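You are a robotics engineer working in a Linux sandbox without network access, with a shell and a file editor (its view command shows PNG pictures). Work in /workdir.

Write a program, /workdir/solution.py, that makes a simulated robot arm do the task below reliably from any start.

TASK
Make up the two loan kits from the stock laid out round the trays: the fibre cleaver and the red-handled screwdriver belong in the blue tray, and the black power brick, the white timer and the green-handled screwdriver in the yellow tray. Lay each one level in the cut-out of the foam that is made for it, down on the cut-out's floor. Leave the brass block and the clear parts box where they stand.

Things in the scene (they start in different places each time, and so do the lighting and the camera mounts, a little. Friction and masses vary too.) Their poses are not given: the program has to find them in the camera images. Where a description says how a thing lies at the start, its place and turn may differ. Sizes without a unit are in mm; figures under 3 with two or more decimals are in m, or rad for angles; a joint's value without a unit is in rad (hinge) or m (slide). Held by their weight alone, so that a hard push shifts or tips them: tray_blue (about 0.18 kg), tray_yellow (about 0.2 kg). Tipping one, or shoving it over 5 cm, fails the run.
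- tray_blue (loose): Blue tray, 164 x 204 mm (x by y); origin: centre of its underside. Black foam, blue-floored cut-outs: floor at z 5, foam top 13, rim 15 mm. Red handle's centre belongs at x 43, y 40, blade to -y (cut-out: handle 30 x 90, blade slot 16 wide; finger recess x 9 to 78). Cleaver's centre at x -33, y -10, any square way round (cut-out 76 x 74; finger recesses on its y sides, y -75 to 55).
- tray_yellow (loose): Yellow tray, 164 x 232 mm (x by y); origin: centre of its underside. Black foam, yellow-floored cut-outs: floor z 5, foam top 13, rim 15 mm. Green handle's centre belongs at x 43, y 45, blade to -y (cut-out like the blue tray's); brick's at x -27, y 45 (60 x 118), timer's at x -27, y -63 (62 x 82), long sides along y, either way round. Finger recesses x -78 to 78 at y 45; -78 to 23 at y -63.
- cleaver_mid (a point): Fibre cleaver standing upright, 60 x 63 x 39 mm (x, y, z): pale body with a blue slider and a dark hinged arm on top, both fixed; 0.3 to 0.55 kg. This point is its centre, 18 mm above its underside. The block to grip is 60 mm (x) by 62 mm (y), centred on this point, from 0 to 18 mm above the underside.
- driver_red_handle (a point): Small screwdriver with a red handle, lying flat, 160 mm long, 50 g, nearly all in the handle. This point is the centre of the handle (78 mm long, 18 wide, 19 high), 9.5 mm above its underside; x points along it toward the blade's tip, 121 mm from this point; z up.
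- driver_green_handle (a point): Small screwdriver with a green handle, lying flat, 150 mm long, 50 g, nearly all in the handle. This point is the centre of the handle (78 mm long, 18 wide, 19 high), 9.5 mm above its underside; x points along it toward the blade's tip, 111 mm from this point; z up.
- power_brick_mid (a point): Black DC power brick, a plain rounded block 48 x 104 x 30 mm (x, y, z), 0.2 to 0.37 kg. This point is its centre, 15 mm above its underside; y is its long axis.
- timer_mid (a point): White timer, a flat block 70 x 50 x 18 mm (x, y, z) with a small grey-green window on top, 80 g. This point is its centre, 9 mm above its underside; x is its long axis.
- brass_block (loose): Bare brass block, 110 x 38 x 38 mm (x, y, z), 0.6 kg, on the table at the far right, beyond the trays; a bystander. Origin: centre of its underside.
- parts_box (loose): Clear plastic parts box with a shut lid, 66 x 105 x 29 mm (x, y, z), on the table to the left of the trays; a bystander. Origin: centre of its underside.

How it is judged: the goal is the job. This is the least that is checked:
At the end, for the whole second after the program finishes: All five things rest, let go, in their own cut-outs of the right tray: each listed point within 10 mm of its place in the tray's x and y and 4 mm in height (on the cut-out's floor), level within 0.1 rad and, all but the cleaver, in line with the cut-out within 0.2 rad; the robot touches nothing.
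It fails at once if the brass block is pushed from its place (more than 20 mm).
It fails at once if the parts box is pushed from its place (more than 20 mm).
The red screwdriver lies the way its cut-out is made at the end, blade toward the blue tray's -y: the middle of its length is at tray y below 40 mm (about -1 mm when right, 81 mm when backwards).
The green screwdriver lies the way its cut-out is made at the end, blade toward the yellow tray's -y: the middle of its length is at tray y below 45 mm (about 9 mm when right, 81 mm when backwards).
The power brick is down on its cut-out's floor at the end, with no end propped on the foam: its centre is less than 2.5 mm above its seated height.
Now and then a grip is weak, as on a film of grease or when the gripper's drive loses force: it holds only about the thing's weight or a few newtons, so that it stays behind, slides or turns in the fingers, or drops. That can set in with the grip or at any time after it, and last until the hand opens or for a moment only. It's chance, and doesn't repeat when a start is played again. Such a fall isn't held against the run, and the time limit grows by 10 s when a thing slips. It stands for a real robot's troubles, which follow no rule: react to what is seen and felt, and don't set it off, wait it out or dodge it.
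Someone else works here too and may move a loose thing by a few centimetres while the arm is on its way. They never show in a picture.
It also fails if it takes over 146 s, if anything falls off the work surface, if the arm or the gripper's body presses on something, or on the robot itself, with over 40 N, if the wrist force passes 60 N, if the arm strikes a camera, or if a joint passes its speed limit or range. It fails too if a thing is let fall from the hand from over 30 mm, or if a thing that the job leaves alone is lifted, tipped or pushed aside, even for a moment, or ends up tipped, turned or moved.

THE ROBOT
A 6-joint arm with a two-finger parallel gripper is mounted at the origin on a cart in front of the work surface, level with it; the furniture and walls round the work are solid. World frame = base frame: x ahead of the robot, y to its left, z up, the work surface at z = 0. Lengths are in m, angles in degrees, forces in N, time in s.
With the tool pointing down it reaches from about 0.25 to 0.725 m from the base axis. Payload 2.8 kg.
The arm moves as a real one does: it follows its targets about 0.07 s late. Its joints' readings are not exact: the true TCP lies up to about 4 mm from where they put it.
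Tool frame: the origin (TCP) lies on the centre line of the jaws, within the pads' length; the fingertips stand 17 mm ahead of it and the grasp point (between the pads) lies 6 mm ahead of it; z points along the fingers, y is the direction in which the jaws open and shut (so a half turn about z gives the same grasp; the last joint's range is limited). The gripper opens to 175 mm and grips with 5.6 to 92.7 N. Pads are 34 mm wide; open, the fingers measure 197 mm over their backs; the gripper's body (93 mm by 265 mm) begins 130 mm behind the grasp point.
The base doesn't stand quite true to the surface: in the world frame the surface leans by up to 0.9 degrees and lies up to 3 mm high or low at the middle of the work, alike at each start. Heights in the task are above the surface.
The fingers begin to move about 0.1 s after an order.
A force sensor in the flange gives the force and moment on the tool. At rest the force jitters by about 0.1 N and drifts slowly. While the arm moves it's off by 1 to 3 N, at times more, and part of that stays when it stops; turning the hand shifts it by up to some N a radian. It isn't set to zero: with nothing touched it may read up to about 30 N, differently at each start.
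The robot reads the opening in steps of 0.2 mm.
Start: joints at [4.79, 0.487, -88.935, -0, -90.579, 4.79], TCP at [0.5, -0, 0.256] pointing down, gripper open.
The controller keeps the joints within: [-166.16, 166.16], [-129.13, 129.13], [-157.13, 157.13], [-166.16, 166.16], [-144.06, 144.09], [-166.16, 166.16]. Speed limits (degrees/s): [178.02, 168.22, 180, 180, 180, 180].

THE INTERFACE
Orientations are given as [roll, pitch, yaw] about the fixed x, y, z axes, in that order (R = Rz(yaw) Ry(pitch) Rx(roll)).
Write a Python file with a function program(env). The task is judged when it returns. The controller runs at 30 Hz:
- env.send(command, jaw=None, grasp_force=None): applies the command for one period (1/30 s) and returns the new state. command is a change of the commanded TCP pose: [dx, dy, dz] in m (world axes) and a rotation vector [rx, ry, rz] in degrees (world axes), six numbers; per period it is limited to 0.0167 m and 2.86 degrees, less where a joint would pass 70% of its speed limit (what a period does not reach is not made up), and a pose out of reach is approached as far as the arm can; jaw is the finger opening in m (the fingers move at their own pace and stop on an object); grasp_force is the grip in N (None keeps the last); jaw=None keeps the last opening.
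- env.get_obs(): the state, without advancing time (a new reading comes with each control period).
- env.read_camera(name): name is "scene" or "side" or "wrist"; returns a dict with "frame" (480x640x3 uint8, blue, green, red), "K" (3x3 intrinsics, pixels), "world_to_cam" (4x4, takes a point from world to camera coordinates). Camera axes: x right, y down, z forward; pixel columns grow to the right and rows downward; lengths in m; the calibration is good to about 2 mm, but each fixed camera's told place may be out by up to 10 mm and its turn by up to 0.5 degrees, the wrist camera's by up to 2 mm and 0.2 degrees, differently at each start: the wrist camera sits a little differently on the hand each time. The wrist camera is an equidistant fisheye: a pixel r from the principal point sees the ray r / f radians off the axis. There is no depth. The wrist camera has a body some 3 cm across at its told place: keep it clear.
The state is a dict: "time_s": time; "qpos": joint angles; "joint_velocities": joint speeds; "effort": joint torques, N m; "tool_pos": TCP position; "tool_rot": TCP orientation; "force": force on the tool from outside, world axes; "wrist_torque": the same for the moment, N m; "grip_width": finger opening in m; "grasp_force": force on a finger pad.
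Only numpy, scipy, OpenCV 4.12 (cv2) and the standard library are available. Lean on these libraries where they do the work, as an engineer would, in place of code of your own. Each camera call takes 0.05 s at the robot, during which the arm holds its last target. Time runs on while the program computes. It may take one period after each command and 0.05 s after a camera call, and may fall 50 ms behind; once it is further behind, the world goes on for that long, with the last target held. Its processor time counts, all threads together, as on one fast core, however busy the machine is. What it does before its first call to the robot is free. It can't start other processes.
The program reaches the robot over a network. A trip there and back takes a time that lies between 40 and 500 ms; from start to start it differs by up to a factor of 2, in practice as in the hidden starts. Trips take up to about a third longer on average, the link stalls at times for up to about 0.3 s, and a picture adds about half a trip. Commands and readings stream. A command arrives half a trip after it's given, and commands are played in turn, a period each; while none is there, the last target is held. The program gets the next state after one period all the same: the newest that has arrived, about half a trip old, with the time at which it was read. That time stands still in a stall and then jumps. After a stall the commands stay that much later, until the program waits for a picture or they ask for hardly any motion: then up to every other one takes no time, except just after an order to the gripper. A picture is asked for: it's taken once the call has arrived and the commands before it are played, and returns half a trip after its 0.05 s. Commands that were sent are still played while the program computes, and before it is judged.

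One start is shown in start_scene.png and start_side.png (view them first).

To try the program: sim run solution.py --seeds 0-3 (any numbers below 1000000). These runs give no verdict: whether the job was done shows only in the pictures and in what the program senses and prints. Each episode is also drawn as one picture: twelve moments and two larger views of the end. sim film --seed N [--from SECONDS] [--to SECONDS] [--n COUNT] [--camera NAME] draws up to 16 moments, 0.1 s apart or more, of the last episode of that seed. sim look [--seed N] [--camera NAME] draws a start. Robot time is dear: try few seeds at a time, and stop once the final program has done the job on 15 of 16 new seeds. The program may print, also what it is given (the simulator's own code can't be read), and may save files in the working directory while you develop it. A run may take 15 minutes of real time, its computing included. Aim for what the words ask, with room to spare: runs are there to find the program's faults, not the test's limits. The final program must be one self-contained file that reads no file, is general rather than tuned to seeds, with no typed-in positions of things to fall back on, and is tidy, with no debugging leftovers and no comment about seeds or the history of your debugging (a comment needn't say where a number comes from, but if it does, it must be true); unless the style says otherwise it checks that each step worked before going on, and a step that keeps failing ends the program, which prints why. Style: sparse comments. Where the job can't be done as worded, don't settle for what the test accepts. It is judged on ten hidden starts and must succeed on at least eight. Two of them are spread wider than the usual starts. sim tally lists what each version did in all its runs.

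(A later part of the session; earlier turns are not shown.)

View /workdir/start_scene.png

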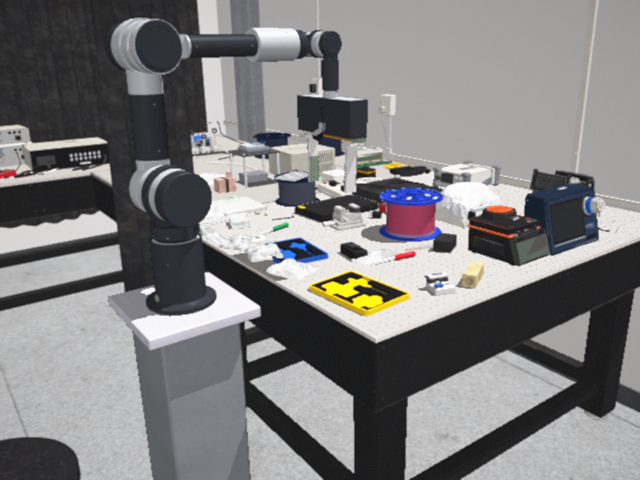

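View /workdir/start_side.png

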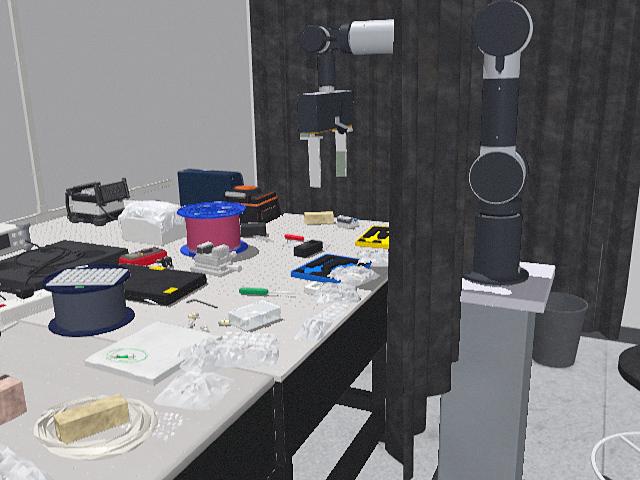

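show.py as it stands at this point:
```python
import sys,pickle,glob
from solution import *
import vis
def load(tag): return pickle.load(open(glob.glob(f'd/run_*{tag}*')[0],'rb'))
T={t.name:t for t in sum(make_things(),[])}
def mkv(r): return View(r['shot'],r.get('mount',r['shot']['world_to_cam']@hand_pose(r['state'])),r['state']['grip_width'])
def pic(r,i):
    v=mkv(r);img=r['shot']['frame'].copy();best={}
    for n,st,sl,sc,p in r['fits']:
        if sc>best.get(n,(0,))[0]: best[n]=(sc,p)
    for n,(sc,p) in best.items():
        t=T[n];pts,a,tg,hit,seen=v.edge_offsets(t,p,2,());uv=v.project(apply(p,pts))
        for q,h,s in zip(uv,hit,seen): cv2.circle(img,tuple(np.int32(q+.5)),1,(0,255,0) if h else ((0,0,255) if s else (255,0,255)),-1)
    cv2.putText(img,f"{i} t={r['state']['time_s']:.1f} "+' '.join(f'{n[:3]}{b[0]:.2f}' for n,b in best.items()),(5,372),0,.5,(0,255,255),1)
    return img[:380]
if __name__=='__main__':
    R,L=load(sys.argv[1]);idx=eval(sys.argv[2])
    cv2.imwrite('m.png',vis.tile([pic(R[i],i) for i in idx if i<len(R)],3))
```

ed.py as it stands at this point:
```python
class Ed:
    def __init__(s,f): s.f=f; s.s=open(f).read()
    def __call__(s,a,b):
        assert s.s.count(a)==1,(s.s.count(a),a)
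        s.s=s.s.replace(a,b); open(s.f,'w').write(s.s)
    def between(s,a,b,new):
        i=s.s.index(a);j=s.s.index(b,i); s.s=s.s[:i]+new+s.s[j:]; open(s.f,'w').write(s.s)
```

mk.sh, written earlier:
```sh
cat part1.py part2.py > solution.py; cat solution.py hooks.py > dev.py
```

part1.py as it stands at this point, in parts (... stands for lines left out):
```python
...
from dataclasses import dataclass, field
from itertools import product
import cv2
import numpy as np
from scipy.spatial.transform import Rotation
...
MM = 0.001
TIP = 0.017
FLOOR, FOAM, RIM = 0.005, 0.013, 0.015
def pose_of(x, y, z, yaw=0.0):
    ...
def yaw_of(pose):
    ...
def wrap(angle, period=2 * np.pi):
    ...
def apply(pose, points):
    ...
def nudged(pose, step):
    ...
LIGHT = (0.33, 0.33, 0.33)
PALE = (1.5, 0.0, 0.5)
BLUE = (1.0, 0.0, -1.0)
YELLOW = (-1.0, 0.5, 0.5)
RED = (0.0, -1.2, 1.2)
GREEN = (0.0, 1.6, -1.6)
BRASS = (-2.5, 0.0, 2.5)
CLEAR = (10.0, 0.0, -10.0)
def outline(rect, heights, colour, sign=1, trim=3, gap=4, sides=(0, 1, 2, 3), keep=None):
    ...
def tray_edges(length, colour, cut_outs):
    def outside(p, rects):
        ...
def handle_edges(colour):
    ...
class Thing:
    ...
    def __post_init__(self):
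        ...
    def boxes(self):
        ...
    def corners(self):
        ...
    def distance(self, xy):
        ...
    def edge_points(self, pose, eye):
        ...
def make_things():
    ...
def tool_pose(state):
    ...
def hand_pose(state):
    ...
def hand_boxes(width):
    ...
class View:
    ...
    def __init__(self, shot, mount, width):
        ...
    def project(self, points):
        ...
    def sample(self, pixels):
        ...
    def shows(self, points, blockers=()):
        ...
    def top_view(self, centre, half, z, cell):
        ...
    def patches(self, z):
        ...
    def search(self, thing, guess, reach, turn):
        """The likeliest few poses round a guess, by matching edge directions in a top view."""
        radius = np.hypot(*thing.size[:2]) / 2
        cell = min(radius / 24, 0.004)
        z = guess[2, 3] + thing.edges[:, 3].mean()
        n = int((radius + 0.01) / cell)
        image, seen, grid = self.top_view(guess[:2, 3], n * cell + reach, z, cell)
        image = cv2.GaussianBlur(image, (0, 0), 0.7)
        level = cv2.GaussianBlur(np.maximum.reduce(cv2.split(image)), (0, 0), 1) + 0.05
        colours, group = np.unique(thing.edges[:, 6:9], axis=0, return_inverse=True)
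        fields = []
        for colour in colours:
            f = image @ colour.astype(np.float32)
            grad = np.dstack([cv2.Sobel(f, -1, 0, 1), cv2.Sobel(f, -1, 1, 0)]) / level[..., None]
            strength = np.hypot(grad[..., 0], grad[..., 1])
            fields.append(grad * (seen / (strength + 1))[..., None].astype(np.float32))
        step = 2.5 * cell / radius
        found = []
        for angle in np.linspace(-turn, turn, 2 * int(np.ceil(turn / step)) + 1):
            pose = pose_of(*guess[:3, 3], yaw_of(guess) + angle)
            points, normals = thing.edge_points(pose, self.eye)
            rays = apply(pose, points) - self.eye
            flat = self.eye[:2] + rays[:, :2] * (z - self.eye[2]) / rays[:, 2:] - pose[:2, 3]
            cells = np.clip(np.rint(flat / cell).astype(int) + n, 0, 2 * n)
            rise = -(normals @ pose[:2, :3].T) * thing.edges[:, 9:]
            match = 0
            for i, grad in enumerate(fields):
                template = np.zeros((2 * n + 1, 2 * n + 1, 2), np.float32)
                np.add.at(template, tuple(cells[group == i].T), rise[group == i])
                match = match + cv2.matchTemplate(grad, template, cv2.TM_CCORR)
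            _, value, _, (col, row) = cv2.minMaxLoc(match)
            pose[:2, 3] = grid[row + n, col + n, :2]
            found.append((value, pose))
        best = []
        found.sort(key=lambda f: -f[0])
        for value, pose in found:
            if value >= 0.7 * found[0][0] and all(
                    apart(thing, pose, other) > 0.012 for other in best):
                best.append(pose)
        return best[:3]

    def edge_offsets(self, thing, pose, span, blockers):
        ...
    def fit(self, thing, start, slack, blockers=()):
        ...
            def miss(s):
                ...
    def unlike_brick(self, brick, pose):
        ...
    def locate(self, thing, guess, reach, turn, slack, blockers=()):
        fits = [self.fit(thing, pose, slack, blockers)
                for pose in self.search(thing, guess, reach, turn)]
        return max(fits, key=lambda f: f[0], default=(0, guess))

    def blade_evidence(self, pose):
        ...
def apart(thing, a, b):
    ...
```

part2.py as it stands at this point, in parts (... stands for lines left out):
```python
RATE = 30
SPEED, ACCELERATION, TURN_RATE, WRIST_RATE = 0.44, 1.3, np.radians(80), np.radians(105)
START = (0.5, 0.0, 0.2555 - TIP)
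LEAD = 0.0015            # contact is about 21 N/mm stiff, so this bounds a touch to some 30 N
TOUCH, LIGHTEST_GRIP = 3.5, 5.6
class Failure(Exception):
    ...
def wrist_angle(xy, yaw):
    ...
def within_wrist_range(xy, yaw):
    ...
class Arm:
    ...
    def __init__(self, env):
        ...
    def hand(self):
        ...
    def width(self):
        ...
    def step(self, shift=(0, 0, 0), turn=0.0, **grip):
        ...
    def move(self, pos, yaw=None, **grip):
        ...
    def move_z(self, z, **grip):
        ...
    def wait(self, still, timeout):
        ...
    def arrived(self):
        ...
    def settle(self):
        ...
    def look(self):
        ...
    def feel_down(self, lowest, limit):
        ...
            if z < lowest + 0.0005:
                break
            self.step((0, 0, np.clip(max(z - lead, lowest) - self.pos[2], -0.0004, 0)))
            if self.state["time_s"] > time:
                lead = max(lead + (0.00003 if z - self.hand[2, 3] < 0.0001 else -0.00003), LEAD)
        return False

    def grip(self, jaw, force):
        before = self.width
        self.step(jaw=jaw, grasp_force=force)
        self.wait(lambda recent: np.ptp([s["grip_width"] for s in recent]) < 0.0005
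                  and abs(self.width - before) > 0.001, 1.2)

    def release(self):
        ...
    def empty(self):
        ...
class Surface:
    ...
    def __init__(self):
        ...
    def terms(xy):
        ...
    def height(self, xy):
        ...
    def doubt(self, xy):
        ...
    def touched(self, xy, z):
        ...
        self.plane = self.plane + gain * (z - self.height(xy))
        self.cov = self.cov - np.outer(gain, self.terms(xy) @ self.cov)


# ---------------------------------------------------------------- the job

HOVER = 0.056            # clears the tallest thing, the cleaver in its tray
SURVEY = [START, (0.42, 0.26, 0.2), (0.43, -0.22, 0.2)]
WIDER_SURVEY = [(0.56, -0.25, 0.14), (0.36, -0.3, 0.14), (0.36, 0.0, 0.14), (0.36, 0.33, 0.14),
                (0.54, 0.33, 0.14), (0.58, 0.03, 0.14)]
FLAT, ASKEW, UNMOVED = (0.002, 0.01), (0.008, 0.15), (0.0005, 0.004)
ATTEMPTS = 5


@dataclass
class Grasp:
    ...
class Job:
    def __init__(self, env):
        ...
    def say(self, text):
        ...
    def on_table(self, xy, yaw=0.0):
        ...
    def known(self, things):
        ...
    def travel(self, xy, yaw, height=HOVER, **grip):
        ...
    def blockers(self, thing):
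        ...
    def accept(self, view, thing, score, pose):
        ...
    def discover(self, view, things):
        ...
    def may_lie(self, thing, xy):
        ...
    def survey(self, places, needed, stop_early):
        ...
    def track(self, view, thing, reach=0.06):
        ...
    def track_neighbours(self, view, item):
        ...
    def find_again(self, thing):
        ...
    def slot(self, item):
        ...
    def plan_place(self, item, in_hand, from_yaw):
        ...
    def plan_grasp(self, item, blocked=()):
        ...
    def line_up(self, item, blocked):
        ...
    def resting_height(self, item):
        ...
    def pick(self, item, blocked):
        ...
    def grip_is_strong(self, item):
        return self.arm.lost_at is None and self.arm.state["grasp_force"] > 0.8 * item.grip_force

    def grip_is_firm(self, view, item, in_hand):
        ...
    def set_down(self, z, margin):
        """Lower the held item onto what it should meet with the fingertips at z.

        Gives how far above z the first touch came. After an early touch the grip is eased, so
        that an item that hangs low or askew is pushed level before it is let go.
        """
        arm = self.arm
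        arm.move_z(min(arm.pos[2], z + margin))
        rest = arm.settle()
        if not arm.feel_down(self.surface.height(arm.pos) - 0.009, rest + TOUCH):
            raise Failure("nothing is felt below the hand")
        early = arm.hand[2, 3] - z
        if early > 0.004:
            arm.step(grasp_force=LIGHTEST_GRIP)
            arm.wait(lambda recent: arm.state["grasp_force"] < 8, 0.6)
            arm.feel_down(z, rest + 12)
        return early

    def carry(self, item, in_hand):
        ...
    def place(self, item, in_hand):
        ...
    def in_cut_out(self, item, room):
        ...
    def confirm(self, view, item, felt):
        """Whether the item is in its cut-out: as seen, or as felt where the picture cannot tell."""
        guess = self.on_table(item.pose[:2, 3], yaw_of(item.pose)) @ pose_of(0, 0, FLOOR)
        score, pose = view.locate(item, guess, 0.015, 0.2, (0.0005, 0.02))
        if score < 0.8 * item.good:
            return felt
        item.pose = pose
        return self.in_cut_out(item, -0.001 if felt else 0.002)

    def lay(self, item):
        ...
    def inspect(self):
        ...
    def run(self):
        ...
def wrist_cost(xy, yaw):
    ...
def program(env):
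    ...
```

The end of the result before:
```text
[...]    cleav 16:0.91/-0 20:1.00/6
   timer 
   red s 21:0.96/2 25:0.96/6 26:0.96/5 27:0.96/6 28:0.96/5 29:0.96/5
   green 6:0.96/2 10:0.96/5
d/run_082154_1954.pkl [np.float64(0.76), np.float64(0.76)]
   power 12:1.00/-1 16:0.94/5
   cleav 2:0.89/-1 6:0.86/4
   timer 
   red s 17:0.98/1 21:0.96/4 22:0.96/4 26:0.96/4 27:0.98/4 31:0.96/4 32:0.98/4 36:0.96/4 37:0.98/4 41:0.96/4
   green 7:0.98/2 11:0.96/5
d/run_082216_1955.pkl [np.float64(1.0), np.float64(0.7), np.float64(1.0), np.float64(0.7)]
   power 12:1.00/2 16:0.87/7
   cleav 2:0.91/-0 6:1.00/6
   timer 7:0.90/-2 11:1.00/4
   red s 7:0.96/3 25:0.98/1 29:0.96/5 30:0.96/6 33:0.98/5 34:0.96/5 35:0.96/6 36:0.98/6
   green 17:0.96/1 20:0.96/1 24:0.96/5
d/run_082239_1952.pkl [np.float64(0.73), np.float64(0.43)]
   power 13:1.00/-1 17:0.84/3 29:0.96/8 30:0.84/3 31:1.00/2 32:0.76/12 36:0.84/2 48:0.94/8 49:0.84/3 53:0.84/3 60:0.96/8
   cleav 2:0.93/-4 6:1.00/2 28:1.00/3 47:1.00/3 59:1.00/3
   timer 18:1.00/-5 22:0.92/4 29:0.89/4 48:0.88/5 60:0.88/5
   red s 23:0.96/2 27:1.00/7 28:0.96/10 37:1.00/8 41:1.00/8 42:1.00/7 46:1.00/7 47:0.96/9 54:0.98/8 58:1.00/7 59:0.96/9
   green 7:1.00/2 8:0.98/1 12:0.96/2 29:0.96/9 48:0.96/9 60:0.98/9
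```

```bash
cd /workdir; cat > f.sh <<'E'
grep -v -E "touch \[|grip True|is in the (blue|yellow) tray|set_down early -?0\.|printed:|drawn" | sed -e 's/  */ /g' -e 's/(forces smoothed.*limit)//' | cut -c1-150
E
sim run dev.py --seeds 7,30,20,23 > o.txt 2>&1; sh f.sh < o.txt
```

```text
seed 7: ran (74.93 s, 2.83 s of it while the program computed)
 peaks : {'wrist_N': 37.42, 'joint_speed': 0.56}
 5.7 s blue 1.00 yello 0.78 power 0.88 cleav 0.84 timer 0.98 red s 0.78 green 1.00 brass 0.99 parts 0.90
 7.7 s [v3] cleaver sc 0.91 at [ 0.565 -0.437] yaw -6 ax 1 open 84 ground -1 cost 0.5 vote 0.00
 19.0 s [v7] confirm cleaver True felt True sc 0.99 tray 0.94 off [-0.6 -0.3 1.2] -0.2
 20.7 s [v8] red screwdriver sc 0.96 at [ 0.703 -0.187] yaw 18 ax 1 open 40 ground 1 cost 2.3 vote 0.50
 31.3 s [v12] confirm red screwdriver True felt True sc 0.96 tray 0.95 off [0. 0.2 2. ] 0.3
 33.9 s [v13] power brick sc 0.99 at [0.37 0.394] yaw 105 ax 0 open 70 ground 5 cost 1.2 vote 0.00
 42.0 s set_down early 3.0
 43.9 s [v17] confirm power brick True felt True sc 0.71 tray 0.63 off [ 0.3 -0.8 1.3] 0.0
 46.4 s [v18] green screwdriver sc 0.96 at [0.518 0.34 ] yaw -2 ax 1 open 40 ground 5 cost 2.7 vote 1.19
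 57.1 s [v22] confirm green screwdriver True felt True sc 0.96 tray 0.66 off [0.2 0.2 2.3] 0.0
 58.9 s [v23] timer sc 0.80 at [ 0.691 -0.008] yaw 154 ax 1 open 72 ground 3 cost 3.1 vote 0.00
 67.7 s set_down early -5.7
 69.4 s [v27] confirm timer True felt False sc 0.80 tray 0.71 off [0.1 1.7 0.8] -1.6
 71.9 s [v28] confirm power brick True felt True sc 0.94 tray 0.78 off [ 1. -2.7 1.1] 0.1
 71.9 s [v28] confirm timer True felt True sc 0.73 tray 0.78 off [-0.2 1.2 1.1] -1.2
 71.9 s [v28] confirm green screwdriver True felt True sc 0.83 tray 0.78 off [0.6 0.2 1.1] -0.1
 73.5 s [v29] confirm cleaver True felt True sc 1.00 tray 0.97 off [-0.9 -0.2 1.1] -0.1
 73.5 s [v29] confirm red screwdriver True felt True sc 0.96 tray 0.97 off [-0. 0.2 1.4] -0.2
 73.5 s both kits are made up
 082615_2124
seed 30: ran (81.42 s, 2.53 s of it while the program computed)
 peaks : {'wrist_N': 22.35, 'joint_speed': 0.58}
 5.5 s blue 0.87 yello 0.93 power 1.00 cleav 0.83 timer 0.98 red s 1.00 green 1.00 brass 1.00 parts 0.77
 7.4 s [v3] cleaver sc 0.91 at [ 0.523 -0.364] yaw 13 ax 1 open 84 ground -1 cost 0.8 vote 0.00
 19.6 s [v7] confirm cleaver True felt True sc 0.83 tray 0.78 off [-0.1 0.1 2. ] 0.2
 21.5 s [v8] green screwdriver sc 0.96 at [ 0.638 -0.134] yaw -7 ax 1 open 40 ground 1 cost 2.4 vote 1.00
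 32.4 s [v12] confirm green screwdriver True felt True sc 0.96 tray 0.84 off [-0.5 0. 3.5] 0.6
 33.5 s [v13] power brick sc 1.00 at [0.626 0.012] yaw 93 ax 0 open 70 ground 3 cost 1.7 vote 0.00
 43.9 s [v17] confirm power brick True felt True sc 0.91 tray 0.79 off [ 0.2 -0.1 2.7] 0.1
 46.7 s [v18] red screwdriver sc 0.98 at [0.559 0.349] yaw -18 ax 1 open 40 ground 5 cost 6.2 vote 0.66
 49.7 s the grip on the red screwdriver is weak
 51.0 s [v20] red screwdriver sc 0.98 at [0.559 0.348] yaw -19 ax 1 open 40 ground 5 cost 6.2 vote 0.66
 60.3 s set_down early 2.9
 62.0 s [v24] confirm red screwdriver True felt True sc 0.96 tray 0.68 off [-0.8 -0.3 3.2] 0.7
 64.8 s [v25] timer sc 1.00 at [0.52 0.419] yaw -17 ax 1 open 72 ground 6 cost 2.5 vote 0.00
 75.8 s [v29] confirm timer True felt True sc 1.00 tray 0.84 off [-0.1 -0.5 2.8] 0.1
 78.3 s [v30] confirm power brick True felt True sc 0.66 tray 0.95 off [0.6 2.3 1.9] 0.1
 78.3 s [v30] confirm timer True felt True sc 0.98 tray 0.95 off [ 1. -1. 2.] 0.2
 78.3 s [v30] confirm green screwdriver True felt True sc 0.96 tray 0.95 off [ 0. -0.3 1.6] 0.3
 79.9 s [v31] confirm cleaver True felt True sc 0.89 tray 0.77 off [-0.3 0.2 2.4] 0.1
 79.9 s [v31] confirm red screwdriver True felt True sc 0.98 tray 0.77 off [ 0. -0.3 2. ] 0.8
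 79.9 s both kits are made up
 082603_2127
seed 20: ran (80.88 s, 2.63 s of it while the program computed)
 peaks : {'wrist_N': 17.46, 'joint_speed': 0.5}; upsets: ['cleaver was moved 26 mm at 6.4 s']
 5.5 s blue 0.89 yello 0.96 power 1.00 cleav 0.91 timer 1.00 red s 1.00 green 0.87 brass 1.00 parts 0.94
 7.6 s the cleaver has moved by 26 mm
 8.7 s [v4] cleaver sc 0.89 at [ 0.596 -0.319] yaw 38 ax 1 open 84 ground -0 cost 1.2 vote 0.00
 20.1 s [v8] confirm cleaver True felt True sc 0.91 tray 0.90 off [-0.6 -0.4 0.2] -0.4
 21.4 s [v9] red screwdriver sc 0.98 at [0.553 0.296] yaw 13 ax 1 open 40 ground 5 cost 2.3 vote 1.28
 32.1 s [v13] confirm red screwdriver True felt True sc 0.96 tray 0.81 off [-0.5 -0.3 1.6] -0.5
 33.8 s [v14] power brick sc 1.00 at [0.59 0.394] yaw 105 ax 0 open 70 ground 6 cost 1.7 vote 0.00
 46.0 s [v18] confirm power brick True felt True sc 0.84 tray 0.88 off [ 0.2 -0.1 0.3] -0.0
 48.1 s [v19] green screwdriver sc 0.96 at [ 0.699 -0.173] yaw 21 ax 1 open 40 ground 1 cost 2.4 vote 0.38
 51.0 s the grip on the green screwdriver is weak
 52.4 s [v21] green screwdriver sc 0.96 at [ 0.701 -0.175] yaw 21 ax 1 open 40 ground 1 cost 2.4 vote 0.38
 62.8 s [v25] confirm green screwdriver True felt True sc 0.93 tray 0.88 off [-0.1 -0.2 1.3] -1.2
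 65.7 s [v26] timer sc 1.00 at [0.678 0.008] yaw -20 ax 1 open 72 ground 3 cost 1.9 vote 0.00
 75.7 s [v30] confirm timer True felt True sc 0.90 tray 0.83 off [ 0.4 -0.1 0.4] -0.2
 78.0 s [v31] confirm power brick True felt True sc 0.69 tray 0.94 off [ 0.7 -2.4 0.5] 0.0
 78.0 s [v31] confirm timer True felt True sc 0.95 tray 0.94 off [0.3 0. 0.3] 0.1
 78.0 s [v31] confirm green screwdriver True felt True sc 0.96 tray 0.94 off [-0.5 -0.2 0.5] -0.9
 79.4 s [v32] confirm cleaver True felt True sc 0.91 tray 0.88 off [-0.6 -0.3 0.4] -0.2
 79.4 s [v32] confirm red screwdriver True felt True sc 0.96 tray 0.88 off [-0.6 -0.2 0.7] -0.6
 79.4 s both kits are made up
 082605_2129
seed 23: ran (92.82 s, 2.17 s of it while the program computed)
 peaks : {'wrist_N': 22.82, 'joint_speed': 0.58}; upsets: ['cleaver was moved 27 mm at 10.5 s']
 5.0 s blue 0.95 yello 0.93 power 0.00 cleav 0.96 timer 1.00 red s 1.00 green 1.00 brass 1.00 parts 0.94
 11.6 s the cleaver has moved by 25 mm
 12.4 s [v7] cleaver sc 0.96 at [0.71 0.025] yaw -14 ax 1 open 84 ground 3 cost 0.7 vote 0.00
 23.2 s [v11] confirm cleaver True felt True sc 1.00 tray 0.95 off [-0.8 -0.4 0.3] 0.1
 25.7 s [v13] power brick sc 0.91 at [0.368 0.317] yaw 80 ax 0 open 70 ground 4 cost 1.3 vote 0.00
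 36.9 s [v17] confirm power brick False felt True sc 0.55 tray 0.92 off [ 0.2 15.1 0.2] -0.2
 36.9 s the power brick is not in its cut-out yet
 37.4 s the power brick has moved by 13 mm
 38.0 s [v19] power brick sc 0.83 at [ 0.369 -0.19 ] yaw 85 ax 0 open 70 ground 15 cost 1.9 vote 0.40
 48.7 s [v23] confirm power brick True felt True sc 0.50 tray 0.92 off [ 0.1 0. -0.2] -0.0
 50.6 s [v24] green screwdriver sc 0.96 at [ 0.609 -0.173] yaw 18 ax 1 open 40 ground 1 cost 2.3 vote 1.45
 60.7 s [v28] confirm green screwdriver True felt True sc 0.89 tray 0.91 off [-0.2 0.1 0.7] -0.3
 62.6 s [v29] timer sc 0.98 at [ 0.511 -0.405] yaw 16 ax 1 open 72 ground -1 cost 2.7 vote 0.00
 70.8 s set_down early 2.6
 72.4 s [v33] confirm timer True felt True sc 0.92 tray 0.99 off [-0.3 -0.4 -0.2] 0.1
 75.8 s [v34] red screwdriver sc 0.93 at [0.529 0.413] yaw -1 ax 1 open 40 ground 6 cost 2.7 vote 0.93
 86.7 s [v38] confirm red screwdriver True felt True sc 0.96 tray 0.96 off [-0.7 0.1 0.9] 0.1
 89.1 s [v39] confirm cleaver True felt True sc 1.00 tray 0.97 off [-0.8 -0.3 0.3] -0.0
 89.1 s [v39] confirm red screwdriver True felt True sc 0.93 tray 0.97 off [-0.8 0.3 0.1] 0.1
 91.3 s [v40] confirm power brick True felt True sc 0.35 tray 0.95 off [ 1.2 0.4 -0. ] -0.0
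 91.3 s [v40] confirm timer True felt True sc 1.00 tray 0.95 off [-0.2 -0.4 -0.5] 0.1
 91.3 s [v40] confirm green screwdriver True felt True sc 0.96 tray 0.95 off [-0.5 0.3 -0.1] -0.6
 91.3 s both kits are made up
 082624_2130
4 run
```

```bash
cd /workdir; python - <<'E'
from show import *
ims=[]
for tag,idx in (('082624',[1,4,5,12,16,17,19,23,40]),('082615',[16,17,23,26,27,28])):
    R,L=load(tag); ims+=[pic(R[i],i) for i in idx]
cv2.imwrite('m.png',vis.tile(ims,3))
for tag,a,b in (('082615',62,68.5),('082615',40.5,42.5)):
    R,L=load(tag);print(' '.join(f"{s['time_s']:.2f}:c{p[2]*1e3:.1f},z{hand_pose(s)[2,3]*1e3:.1f},f{s['force'][2]:.1f},w{s['grip_width']*1e3:.1f},g{s['grasp_force']:.0f}" for p,y,s in L[::3] if a<s['time_s']<b),'\n')
R,L=load('082615');F=np.array([s['force'] for p,y,s in L]);i=np.argmax(F[:,2]);print([(round(s['time_s'],2),round(float(p[2])*1e3,1),round(float(hand_pose(s)[2,3])*1e3,1),round(float(s['force'][2]),1)) for p,y,s in L[i-22:i+8]])
E
```

View /workdir/m.png

```text
62.04:c15.4,z8.7,f-0.3,w49.9,g25 62.14:c33.1,z13.7,f-2.4,w49.9,g25 62.24:c52.9,z30.4,f-2.1,w49.9,g25 62.34:c63.5,z52.4,f2.1,w49.9,g25 62.44:c64.6,z66.0,f4.2,w49.9,g25 62.54:c64.6,z67.4,f1.7,w49.9,g25 62.64:c64.6,z67.4,f0.4,w49.9,g25 62.74:c64.6,z67.2,f0.7,w49.9,g25 62.96:c64.6,z65.4,f1.3,w49.9,g25 63.06:c64.6,z63.8,f1.6,w49.9,g25 63.16:c64.5,z60.8,f0.5,w49.9,g25 63.26:c64.5,z60.2,f-0.4,w49.9,g25 63.35:c64.4,z60.3,f2.1,w49.9,g25 63.45:c64.3,z60.7,f2.0,w49.9,g25 63.56:c64.2,z61.2,f0.1,w49.9,g22 63.66:c64.1,z61.6,f-0.5,w49.9,g21 63.76:c64.0,z62.1,f1.2,w49.9,g20 63.86:c63.9,z62.5,f-0.2,w49.9,g20 63.96:c63.8,z62.8,f0.8,w49.9,g20 64.06:c63.8,z63.1,f-0.1,w49.9,g20 64.16:c63.7,z63.4,f0.1,w49.9,g20 64.26:c63.7,z63.5,f0.4,w49.9,g20 64.36:c63.7,z63.5,f1.1,w49.9,g20 64.58:c63.7,z63.5,f1.3,w49.9,g20 64.67:c63.7,z63.5,f1.2,w49.9,g20 64.78:c60.1,z63.2,f1.0,w49.9,g20 64.88:c46.0,z61.1,f3.2,w49.9,g20 64.97:c32.0,z49.6,f2.6,w49.9,g20 65.08:c28.3,z33.9,f-1.0,w49.9,g20 65.17:c28.3,z27.4,f-0.4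,w49.9,g20 65.28:c28.3,z27.3,f1.3,w49.9,g20 65.38:c27.1,z27.3,f1.4,w49.9,g20 65.47:c25.9,z27.3,f0.8,w49.9,g20 65.58:c25.6,z27.2,f1.2,w49.9,g20 65.67:c25.3,z26.9,f1.5,w49.9,g20 65.78:c24.9,z26.2,f0.6,w49.9,g20 65.88:c24.2,z25.4,f1.0,w49.9,g20 65.97:c23.3,z24.5,f1.0,w49.9,g20 66.08:c22.3,z23.5,f0.9,w49.9,g20 66.17:c21.3,z22.4,f0.7,w49.9,g20 66.28:c20.2,z21.4,f0.4,w49.9,g20 66.38:c19.2,z20.3,f0.6,w49.9,g20 66.47:c18.1,z19.2,f1.3,w49.9,g20 66.58:c17.0,z18.1,f1.2,w49.9,g20 66.67:c15.9,z17.0,f1.0,w49.9,g20 66.78:c14.8,z16.0,f0.6,w49.9,g20 66.88:c13.7,z14.9,f1.5,w49.9,g20 66.97:c12.7,z13.8,f1.2,w49.9,g20 67.08:c11.6,z12.8,f3.9,w49.9,g20 67.17:c10.7,z11.9,f4.0,w49.9,g20 67.28:c9.7,z10.9,f3.9,w49.9,g20 67.38:c8.7,z9.9,f3.9,w49.9,g20 67.47:c7.7,z8.9,f4.3,w49.9,g20 67.58:c6.6,z7.8,f3.8,w49.9,g20 67.67:c8.0,z7.1,f19.1,w49.9,g25 67.78:c8.0,z7.1,f20.2,w49.9,g21 67.88:c8.0,z7.1,f32.7,w55.3,g16 67.97:c8.0,z7.1,f36.8,w58.4,g18 68.08:c8.0,z7.1,f37.3,w58.7,g18 68.17:c10.9,z7.1,f36.4,w58.7,g18 68.28:c23.9,z7.9,f-0.4,w58.8,g0 68.38:c42.2,z17.7,f-0.6,w58.8,g0 68.47:c55.2,z36.7,f1.5,w58.8,g0 

40.52:c32.6,z34.1,f-0.4,w47.8,g40 40.62:c32.2,z33.5,f-0.1,w47.8,g40 40.72:c31.5,z32.7,f-0.5,w47.8,g40 40.82:c30.6,z31.8,f-0.2,w47.8,g40 40.92:c29.7,z30.8,f-0.6,w47.8,g40 41.02:c28.6,z29.8,f-0.4,w47.8,g40 41.12:c27.6,z28.7,f0.1,w47.8,g40 41.22:c26.5,z27.7,f0.4,w47.8,g40 41.32:c25.5,z26.6,f0.3,w47.8,g40 41.42:c24.4,z25.5,f0.2,w47.8,g40 41.51:c23.3,z24.5,f-0.2,w47.8,g40 41.62:c22.2,z23.4,f-0.1,w47.8,g40 41.72:c21.2,z22.3,f-0.4,w47.8,g40 41.82:c20.1,z21.2,f-0.6,w47.8,g40 41.92:c19.0,z20.3,f8.6,w47.8,g40 42.02:c21.1,z20.2,f15.4,w47.9,g25 42.12:c21.1,z20.0,f-0.0,w49.7,g0 42.22:c21.1,z20.1,f0.8,w55.9,g0 42.32:c21.1,z20.1,f1.7,w56.7,g0 42.42:c22.2,z20.1,f1.8,w56.7,g0 

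[(67.41, 8.4, 9.5, 4.4), (67.44, 8.0, 9.2, 3.6), (67.47, 7.7, 8.9, 4.3), (67.51, 7.4, 8.5, 4.1), (67.54, 7.0, 8.1, 4.0), (67.58, 6.6, 7.8, 3.8), (67.61, 6.3, 7.5, 3.8), (67.64, 6.0, 7.2, 10.1), (67.67, 8.0, 7.1, 19.1), (67.71, 8.0, 7.0, 20.7), (67.74, 8.0, 7.0, 20.1), (67.78, 8.0, 7.1, 20.2), (67.81, 8.0, 7.0, 19.8), (67.84, 8.0, 7.0, 30.9), (67.88, 8.0, 7.1, 32.7), (67.91, 8.0, 7.1, 34.9), (67.94, 8.0, 7.1, 36.4), (67.97, 8.0, 7.1, 36.8), (68.01, 8.0, 7.1, 37.0), (68.04, 8.0, 7.1, 37.3), (68.08, 8.0, 7.1, 37.3), (68.11, 8.1, 7.1, 37.4), (68.14, 8.9, 7.1, 37.4), (68.17, 10.9, 7.1, 36.4), (68.21, 14.1, 7.2, 25.8), (68.24, 18.5, 7.3, 6.3), (68.28, 23.9, 7.9, -0.4), (68.31, 29.9, 9.6, -1.5), (68.33, 36.2, 11.9, -2.5), (68.38, 42.2, 17.7, -0.6)]
```

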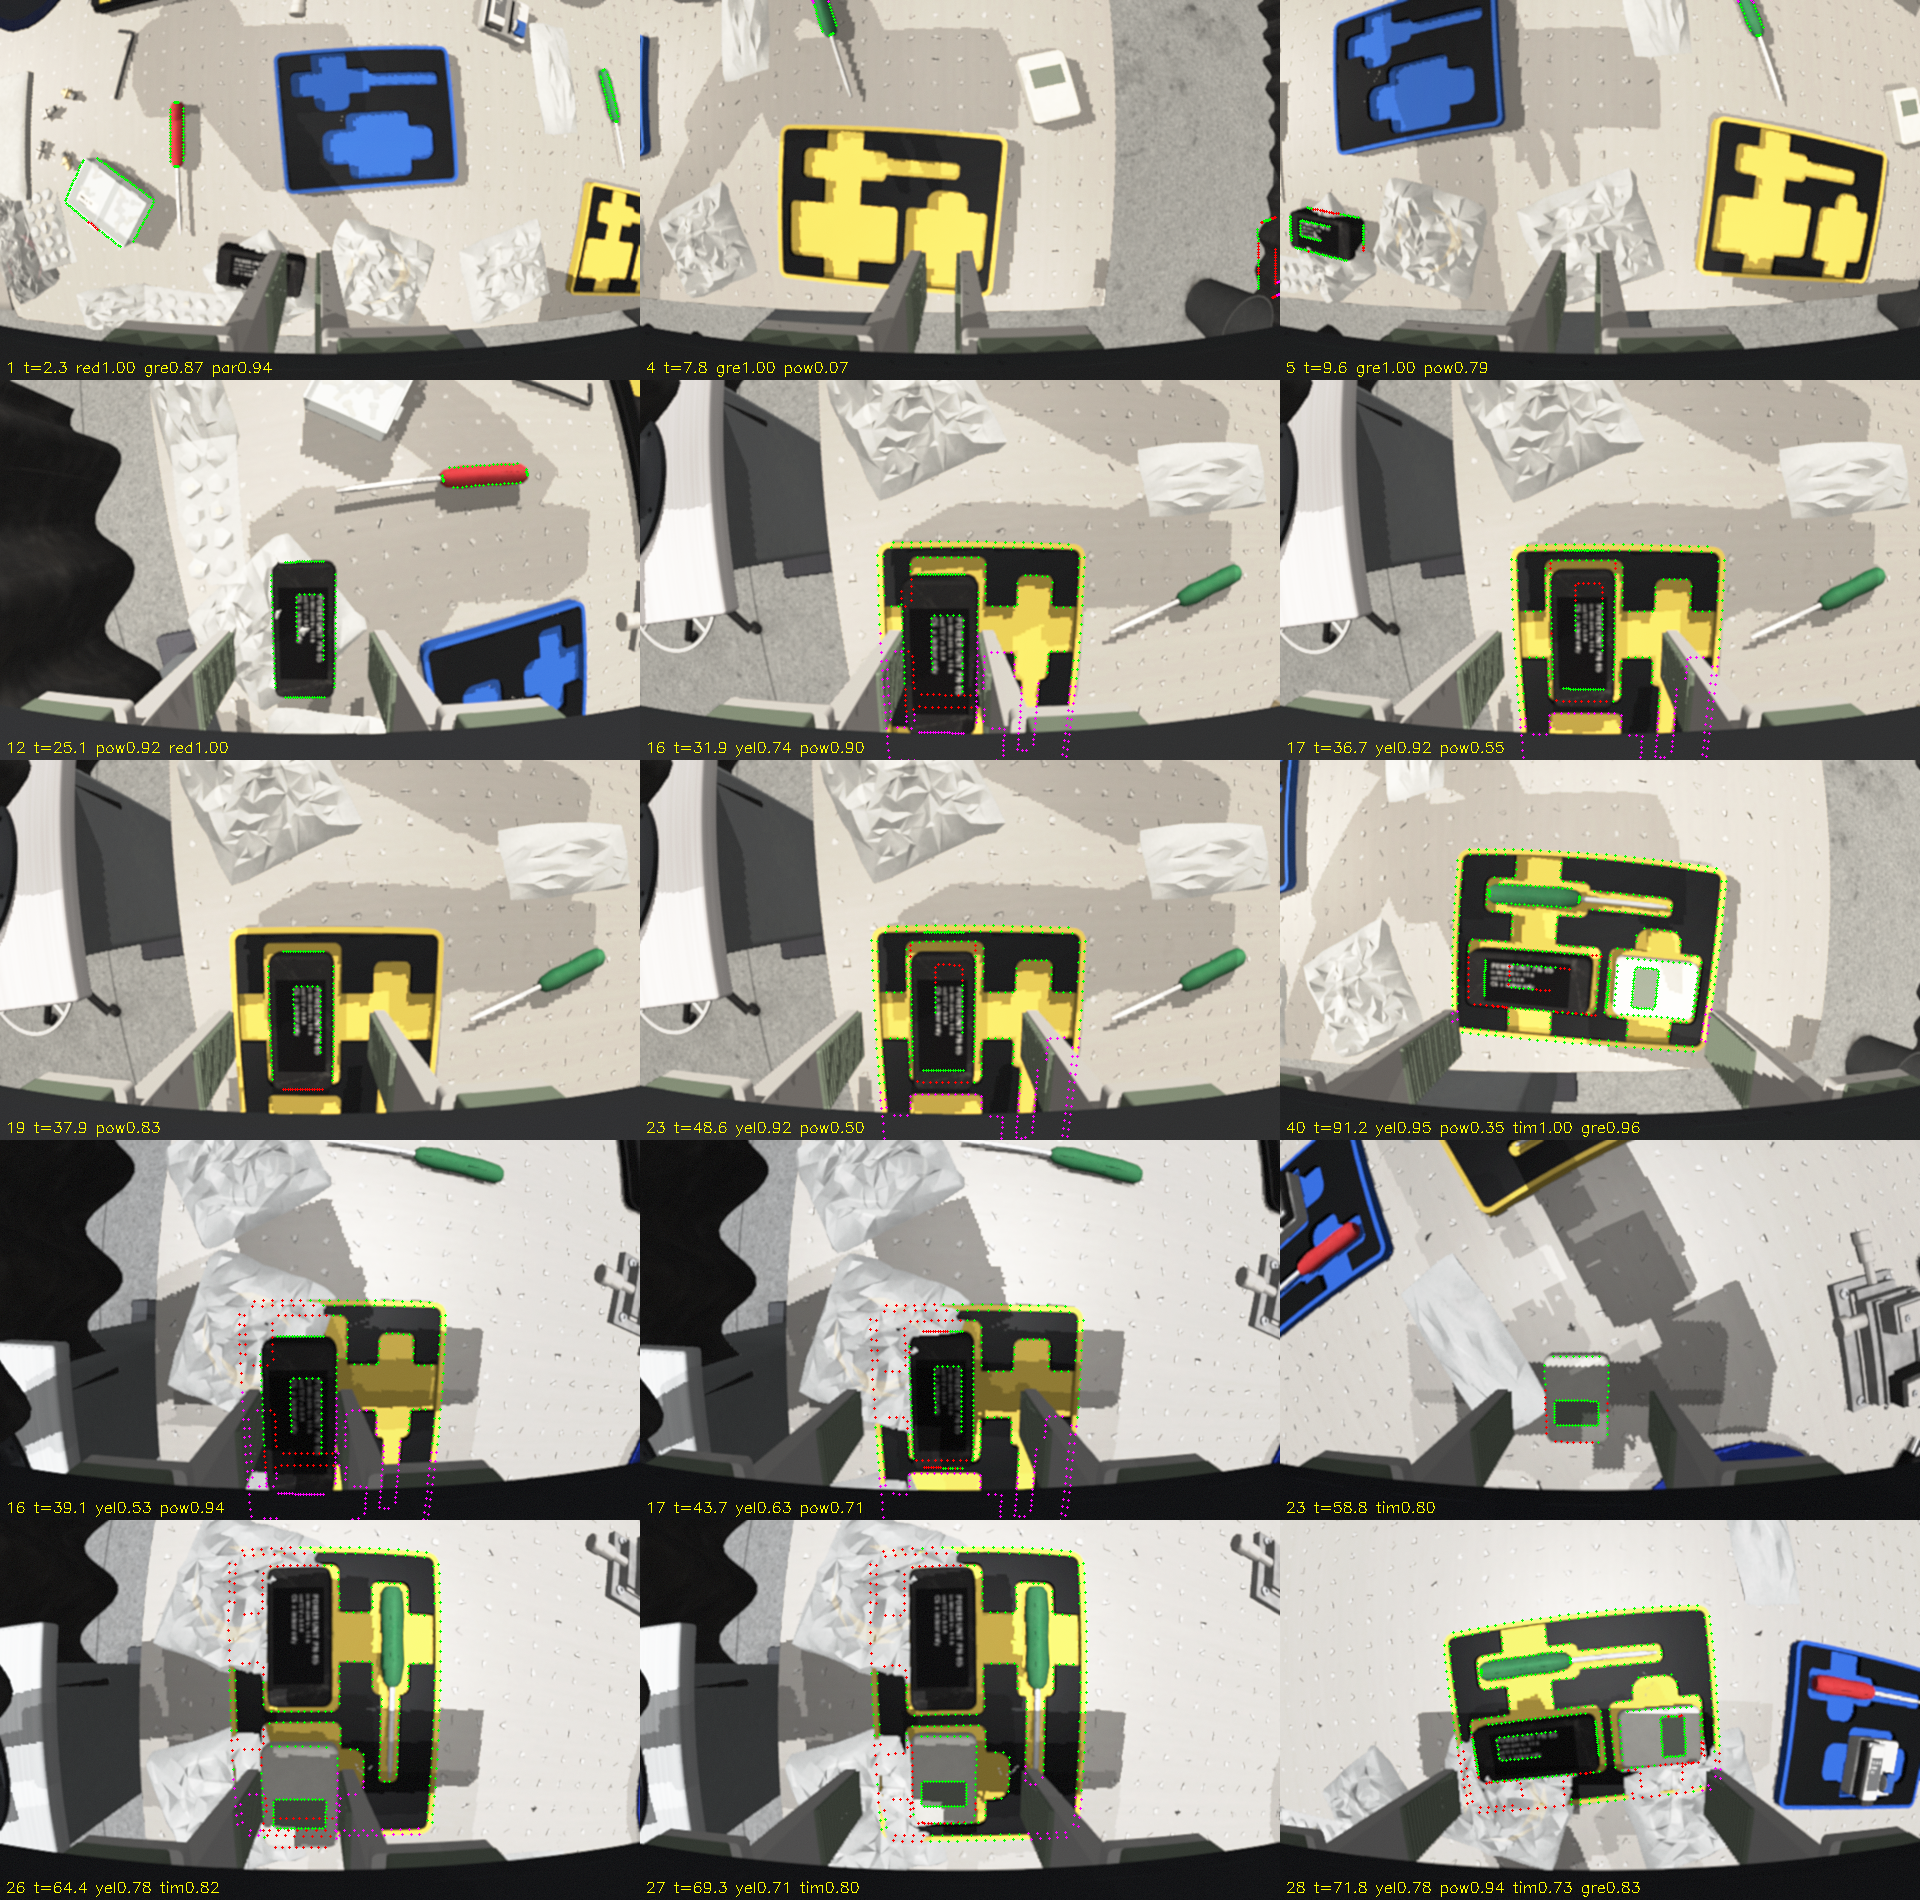

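```bash
cd /workdir; python - <<'E'
from ed import Ed
r=Ed('part1.py')
r('''            _, value, _, (col, row) = cv2.minMaxLoc(match)
            pose[:2, 3] = grid[row + n, col + n, :2]
            found.append((value, pose))
''','''            for _ in range(2):
                _, value, _, (col, row) = cv2.minMaxLoc(match)
                found.append((value, pose_of(*grid[row + n, col + n, :2], pose[2, 3], yaw_of(pose))))
                cv2.circle(match, (col, row), 4, 0, -1)
''')
r('''            if value >= 0.7 * found[0][0] and all(
                    apart(thing, pose, other) > 0.012 for other in best):
                best.append(pose)
        return best[:3]''','''            if value < 0.7 * found[0][0] or len(best) == 4:
                break
            if all(apart(thing, pose, other) > 7 * cell for other in best):
                best.append(pose)
        return best''')
r("(0, 0), 1) + 0.05","(0, 0), 1) + 0.1")
r('''                for pose in self.search(thing, guess, reach, turn)]
        return max(fits, key=lambda f: f[0], default=(0, guess))''','''                for pose in [*self.search(thing, guess, reach, turn), guess]]
        return max(fits, key=lambda f: f[0])''')
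r=Ed('part2.py')
r("(0.42, 0.26, 0.2), (0.43, -0.22, 0.2)]","(0.42, 0.18, 0.2), (0.43, -0.2, 0.2)]")
r('''[(0.56, -0.25, 0.14), (0.36, -0.3, 0.14), (0.36, 0.0, 0.14), (0.36, 0.33, 0.14),
                (0.54, 0.33, 0.14), (0.58, 0.03, 0.14)]''','''[(0.33, 0.03, 0.14), (0.34, 0.33, 0.14), (0.54, 0.33, 0.14), (0.58, 0.03, 0.14),
                (0.56, -0.25, 0.14), (0.34, -0.3, 0.14)]''')
r("> 0.8 * item.grip_force","> 0.9 * item.grip_force")
r('''    def grip(self, jaw''','''    def unload(self, limit):
        """Back off from a touch, which joint friction would otherwise keep pressed."""
        for _ in range(12):
            if self.state["force"][2] < limit:
                break
            self.step((0, 0, 0.0002))

    def grip(self, jaw''')
r("            arm.feel_down(z, rest + 12)\n","            arm.feel_down(z, rest + 12)\n        arm.unload(rest + 2 * TOUCH)\n")
r("if score < 0.8 * item.good:","if score < item.good * (1 if felt else 0.8):")
E
sh mk.sh
cat > inject.py <<'E'

INJ=PLAN
_carry=Job.carry
def _carry_i(self,item,in_hand):
    f=INJ.pop(item.name[:3],None); arm=self.arm
    if f is not None:
        a=arm.pos[:2].copy(); b=self.plan_place(item,in_hand,arm.yaw)[1]; st=dict(n=0); real=arm.env
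        class E:
            def __getattr__(s,k): return getattr(real,k)
            def send(s,c,**k):
                if st['n']==0 and np.linalg.norm(arm.pos[:2]-b)<f: st['n']=1; k=dict(jaw=arm.width+.01); print('   INJECT',item.name)
                elif st['n']: 
                    st['n']+=1
                    if st['n']==8: k=dict(jaw=0); arm.env=real
                return real.send(c,**k)
        arm.env=E()
    return _carry(self,item,in_hand)
Job.carry=_carry_i
E
mkinj(){ (cat dev.py; sed "s/PLAN/$1/" inject.py) > $2; }
mkinj "dict(cle=.09,pow=.10,red=.12)" i1.py; mkinj "dict(tim=.1,gre=.08,pow=.05)" i2.py
(sim run i1.py --seeds 8 > o1.txt 2>&1; sim run i2.py --seeds 9 > o2.txt 2>&1); cat o1.txt o2.txt | sh f.sh
```

```text
seed 8: ran (124.71 s, 3.87 s of it while the program computed)
 peaks : {'wrist_N': 18.21, 'joint_speed': 0.59}; upsets: ['cleaver was moved 16 mm at 6.0 s']
 4.9 s blue 0.99 yello 0.99 power 0.99 cleav 0.92 timer 1.00 red s 1.00 green 1.00 brass 0.97 parts 0.92
 6.9 s the cleaver has moved by 15 mm
 7.6 s [v4] cleaver sc 0.90 at [ 0.696 -0.016] yaw -24 ax 1 open 84 ground 3 cost 0.8 vote 0.00
 INJECT cleaver
 13.5 s the cleaver has slipped
 17.0 s [v9] cleaver sc 0.86 at [0.512 0.087] yaw 25 ax 1 open 84 ground 18 cost 0.6 vote 0.40
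 20.4 s the grip on the cleaver is weak
 21.8 s [v11] cleaver sc 0.98 at [0.513 0.091] yaw 24 ax 1 open 84 ground 18 cost 0.6 vote 0.40
 32.2 s [v15] confirm cleaver True felt True sc 1.00 tray 0.96 off [-1. 0. 1.3] -0.3
 34.0 s [v16] green screwdriver sc 0.96 at [ 0.684 -0.208] yaw -1 ax 1 open 40 ground 1 cost 2.6 vote 0.50
 37.1 s the grip on the green screwdriver is weak
 38.4 s [v18] green screwdriver sc 0.96 at [ 0.684 -0.209] yaw -2 ax 1 open 40 ground 1 cost 2.6 vote 0.50
 50.1 s [v22] confirm green screwdriver True felt True sc 0.96 tray 0.97 off [-0.3 0. 2.2] 0.0
 51.9 s [v23] power brick sc 1.00 at [ 0.595 -0.405] yaw 102 ax 0 open 70 ground -1 cost 2.3 vote 0.00
 INJECT power brick
 57.3 s the power brick has slipped
 63.5 s [v28] power brick sc 0.87 at [ 0.441 -0.167] yaw 62 ax 0 open 70 ground 16 cost 2.0 vote 0.40
 67.3 s [v30] grip False ref 0.37 sc 0.60 d 4.3 inhand [ 0.5 -2.1 -2.4] w 48.9 F 38.7
 67.3 s the power brick slips in the fingers
 71.6 s set_down early -2.0
 72.8 s [v31] power brick sc 0.93 at [ 0.44 -0.164] yaw 60 ax 0 open 70 ground 16 cost 2.1 vote 0.40
 83.6 s [v36] confirm power brick True felt True sc 0.80 tray 0.85 off [-2.1 1.4 1.5] 1.3
 86.3 s [v37] timer sc 0.98 at [0.417 0.418] yaw 21 ax 1 open 72 ground 6 cost 2.4 vote 0.00
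 98.4 s [v41] confirm timer True felt True sc 1.00 tray 0.95 off [-0.2 0.2 0.7] -0.1
 101.7 s [v42] red screwdriver sc 0.96 at [0.561 0.279] yaw -23 ax 1 open 40 ground 5 cost 3.2 vote 1.33
 INJECT red screwdriver
 108.4 s the red screwdriver has slipped
 112.1 s [v47] red screwdriver sc 0.96 at [0.553 0.219] yaw 5 ax 1 open 28 ground 16 cost 30.3 vote 0.79
 113.7 s the fingers are blocked beside the red screwdriver
 114.5 s [v48] red screwdriver sc 0.96 at [0.553 0.219] yaw 5 ax 1 open 28 ground 16 cost 60.2 vote 0.79
 117.1 s the fingers are blocked beside the red screwdriver
 118.1 s [v49] red screwdriver sc 0.96 at [0.553 0.219] yaw 5 ax 1 open 28 ground 16 cost 60.3 vote 0.79
 120.0 s the fingers are blocked beside the red screwdriver
 120.8 s [v50] red screwdriver sc 0.93 at [0.553 0.219] yaw 6 ax 1 open 28 ground 16 cost 60.2 vote 0.79
 122.8 s the fingers are blocked beside the red screwdriver
 122.8 s stopped: the red screwdriver is not laid after 5 attempts
 082921_2257
1 run
seed 9: ran (144.37 s, 3.68 s of it while the program computed)
 peaks : {'wrist_N': 19.15, 'joint_speed': 0.57}; upsets: ['cleaver was moved 22 mm at 25.9 s']
 5.0 s blue 0.97 yello 0.84 power 0.99 cleav 0.91 timer 1.00 red s 1.00 green 1.00 brass 1.00 parts 0.67
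 6.9 s [v3] red screwdriver sc 0.98 at [ 0.589 -0.268] yaw 17 ax 1 open 40 ground 0 cost 2.6 vote 1.08
 18.6 s [v7] confirm red screwdriver True felt True sc 0.96 tray 0.92 off [-0.7 -0.5 2.1] 0.0
 20.2 s [v8] power brick sc 0.96 at [ 0.587 -0.38 ] yaw 92 ax 0 open 70 ground -1 cost 1.7 vote 0.00
 INJECT power brick
 27.2 s the power brick has slipped
 32.0 s [v13] power brick sc 0.96 at [0.412 0.221] yaw 88 ax 0 open 70 ground 18 cost 1.2 vote 0.40
 42.3 s set_down early 4.9
 44.1 s [v18] confirm power brick False felt False sc 0.95 tray 0.62 off [0.2 2.1 0.5] -4.4
 44.1 s the power brick is not in its cut-out yet
 44.7 s [v19] power brick sc 0.96 at [0.408 0.239] yaw 88 ax 0 open 70 ground 19 cost 1.0 vote 0.40
 49.1 s [v21] grip False ref 0.04 sc 0.25 d 5.8 inhand [ 0.3 0.1 -6. ] w 48.2 F 39.5
 49.1 s the power brick slips in the fingers
 53.8 s set_down early -1.4
 55.0 s [v22] power brick sc 0.85 at [0.411 0.236] yaw 90 ax 0 open 70 ground 19 cost 1.1 vote 0.40
 59.6 s the grip on the power brick is weak
 61.1 s [v24] power brick sc 0.93 at [0.415 0.237] yaw 90 ax 0 open 70 ground 23 cost 1.0 vote 0.40
 73.0 s [v29] confirm power brick True felt True sc 0.89 tray 0.72 off [-1.8 -0.3 5. ] -0.6
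 76.2 s the cleaver has moved by 24 mm
 77.0 s [v31] cleaver sc 0.97 at [0.621 0.074] yaw -38 ax 1 open 84 ground 6 cost 1.3 vote 0.00
 86.4 s set_down early -1.0
 88.3 s [v35] confirm cleaver True felt True sc 0.97 tray 0.93 off [-1.3 0.3 3.2] 0.1
 90.8 s [v36] green screwdriver sc 0.98 at [0.615 0.327] yaw -12 ax 1 open 40 ground 8 cost 2.7 vote 0.86
 INJECT green screwdriver
 97.8 s the green screwdriver has slipped
 102.6 s [v42] green screwdriver sc 0.98 at [0.549 0.285] yaw 79 ax 1 open 28 ground 18 cost 10.6 vote 1.40
 114.2 s [v46] confirm green screwdriver True felt True sc 0.96 tray 0.73 off [-0.9 -1.1 4.1] 0.3
 116.2 s [v47] timer sc 0.86 at [0.553 0.412] yaw 164 ax 1 open 72 ground 7 cost 3.0 vote 0.00
 INJECT timer
 122.4 s the timer has slipped
 127.6 s [v52] timer sc 0.98 at [0.435 0.151] yaw 115 ax 1 open 60 ground 31 cost 10.1 vote 0.40
 136.8 s set_down early 3.1
 138.5 s [v56] confirm timer True felt True sc 0.90 tray 0.77 off [-0.2 2. 4. ] -0.4
 141.0 s [v57] confirm power brick True felt True sc 0.94 tray 0.77 off [-0.8 -4.2 4. ] -0.6
 141.0 s [v57] confirm timer True felt True sc 0.99 tray 0.77 off [-0.9 0.9 4. ] -0.6
 141.0 s [v57] confirm green screwdriver True felt True sc 0.96 tray 0.77 off [-0.1 -1.1 2.6] 0.4
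 142.8 s [v58] confirm cleaver True felt True sc 0.99 tray 0.94 off [-1.3 0.4 3.8] 0.2
 142.8 s [v58] confirm red screwdriver True felt True sc 0.98 tray 0.94 off [-1. -0.2 2.1] 0.1
 142.8 s both kits are made up
 083154_2286
1 run
```

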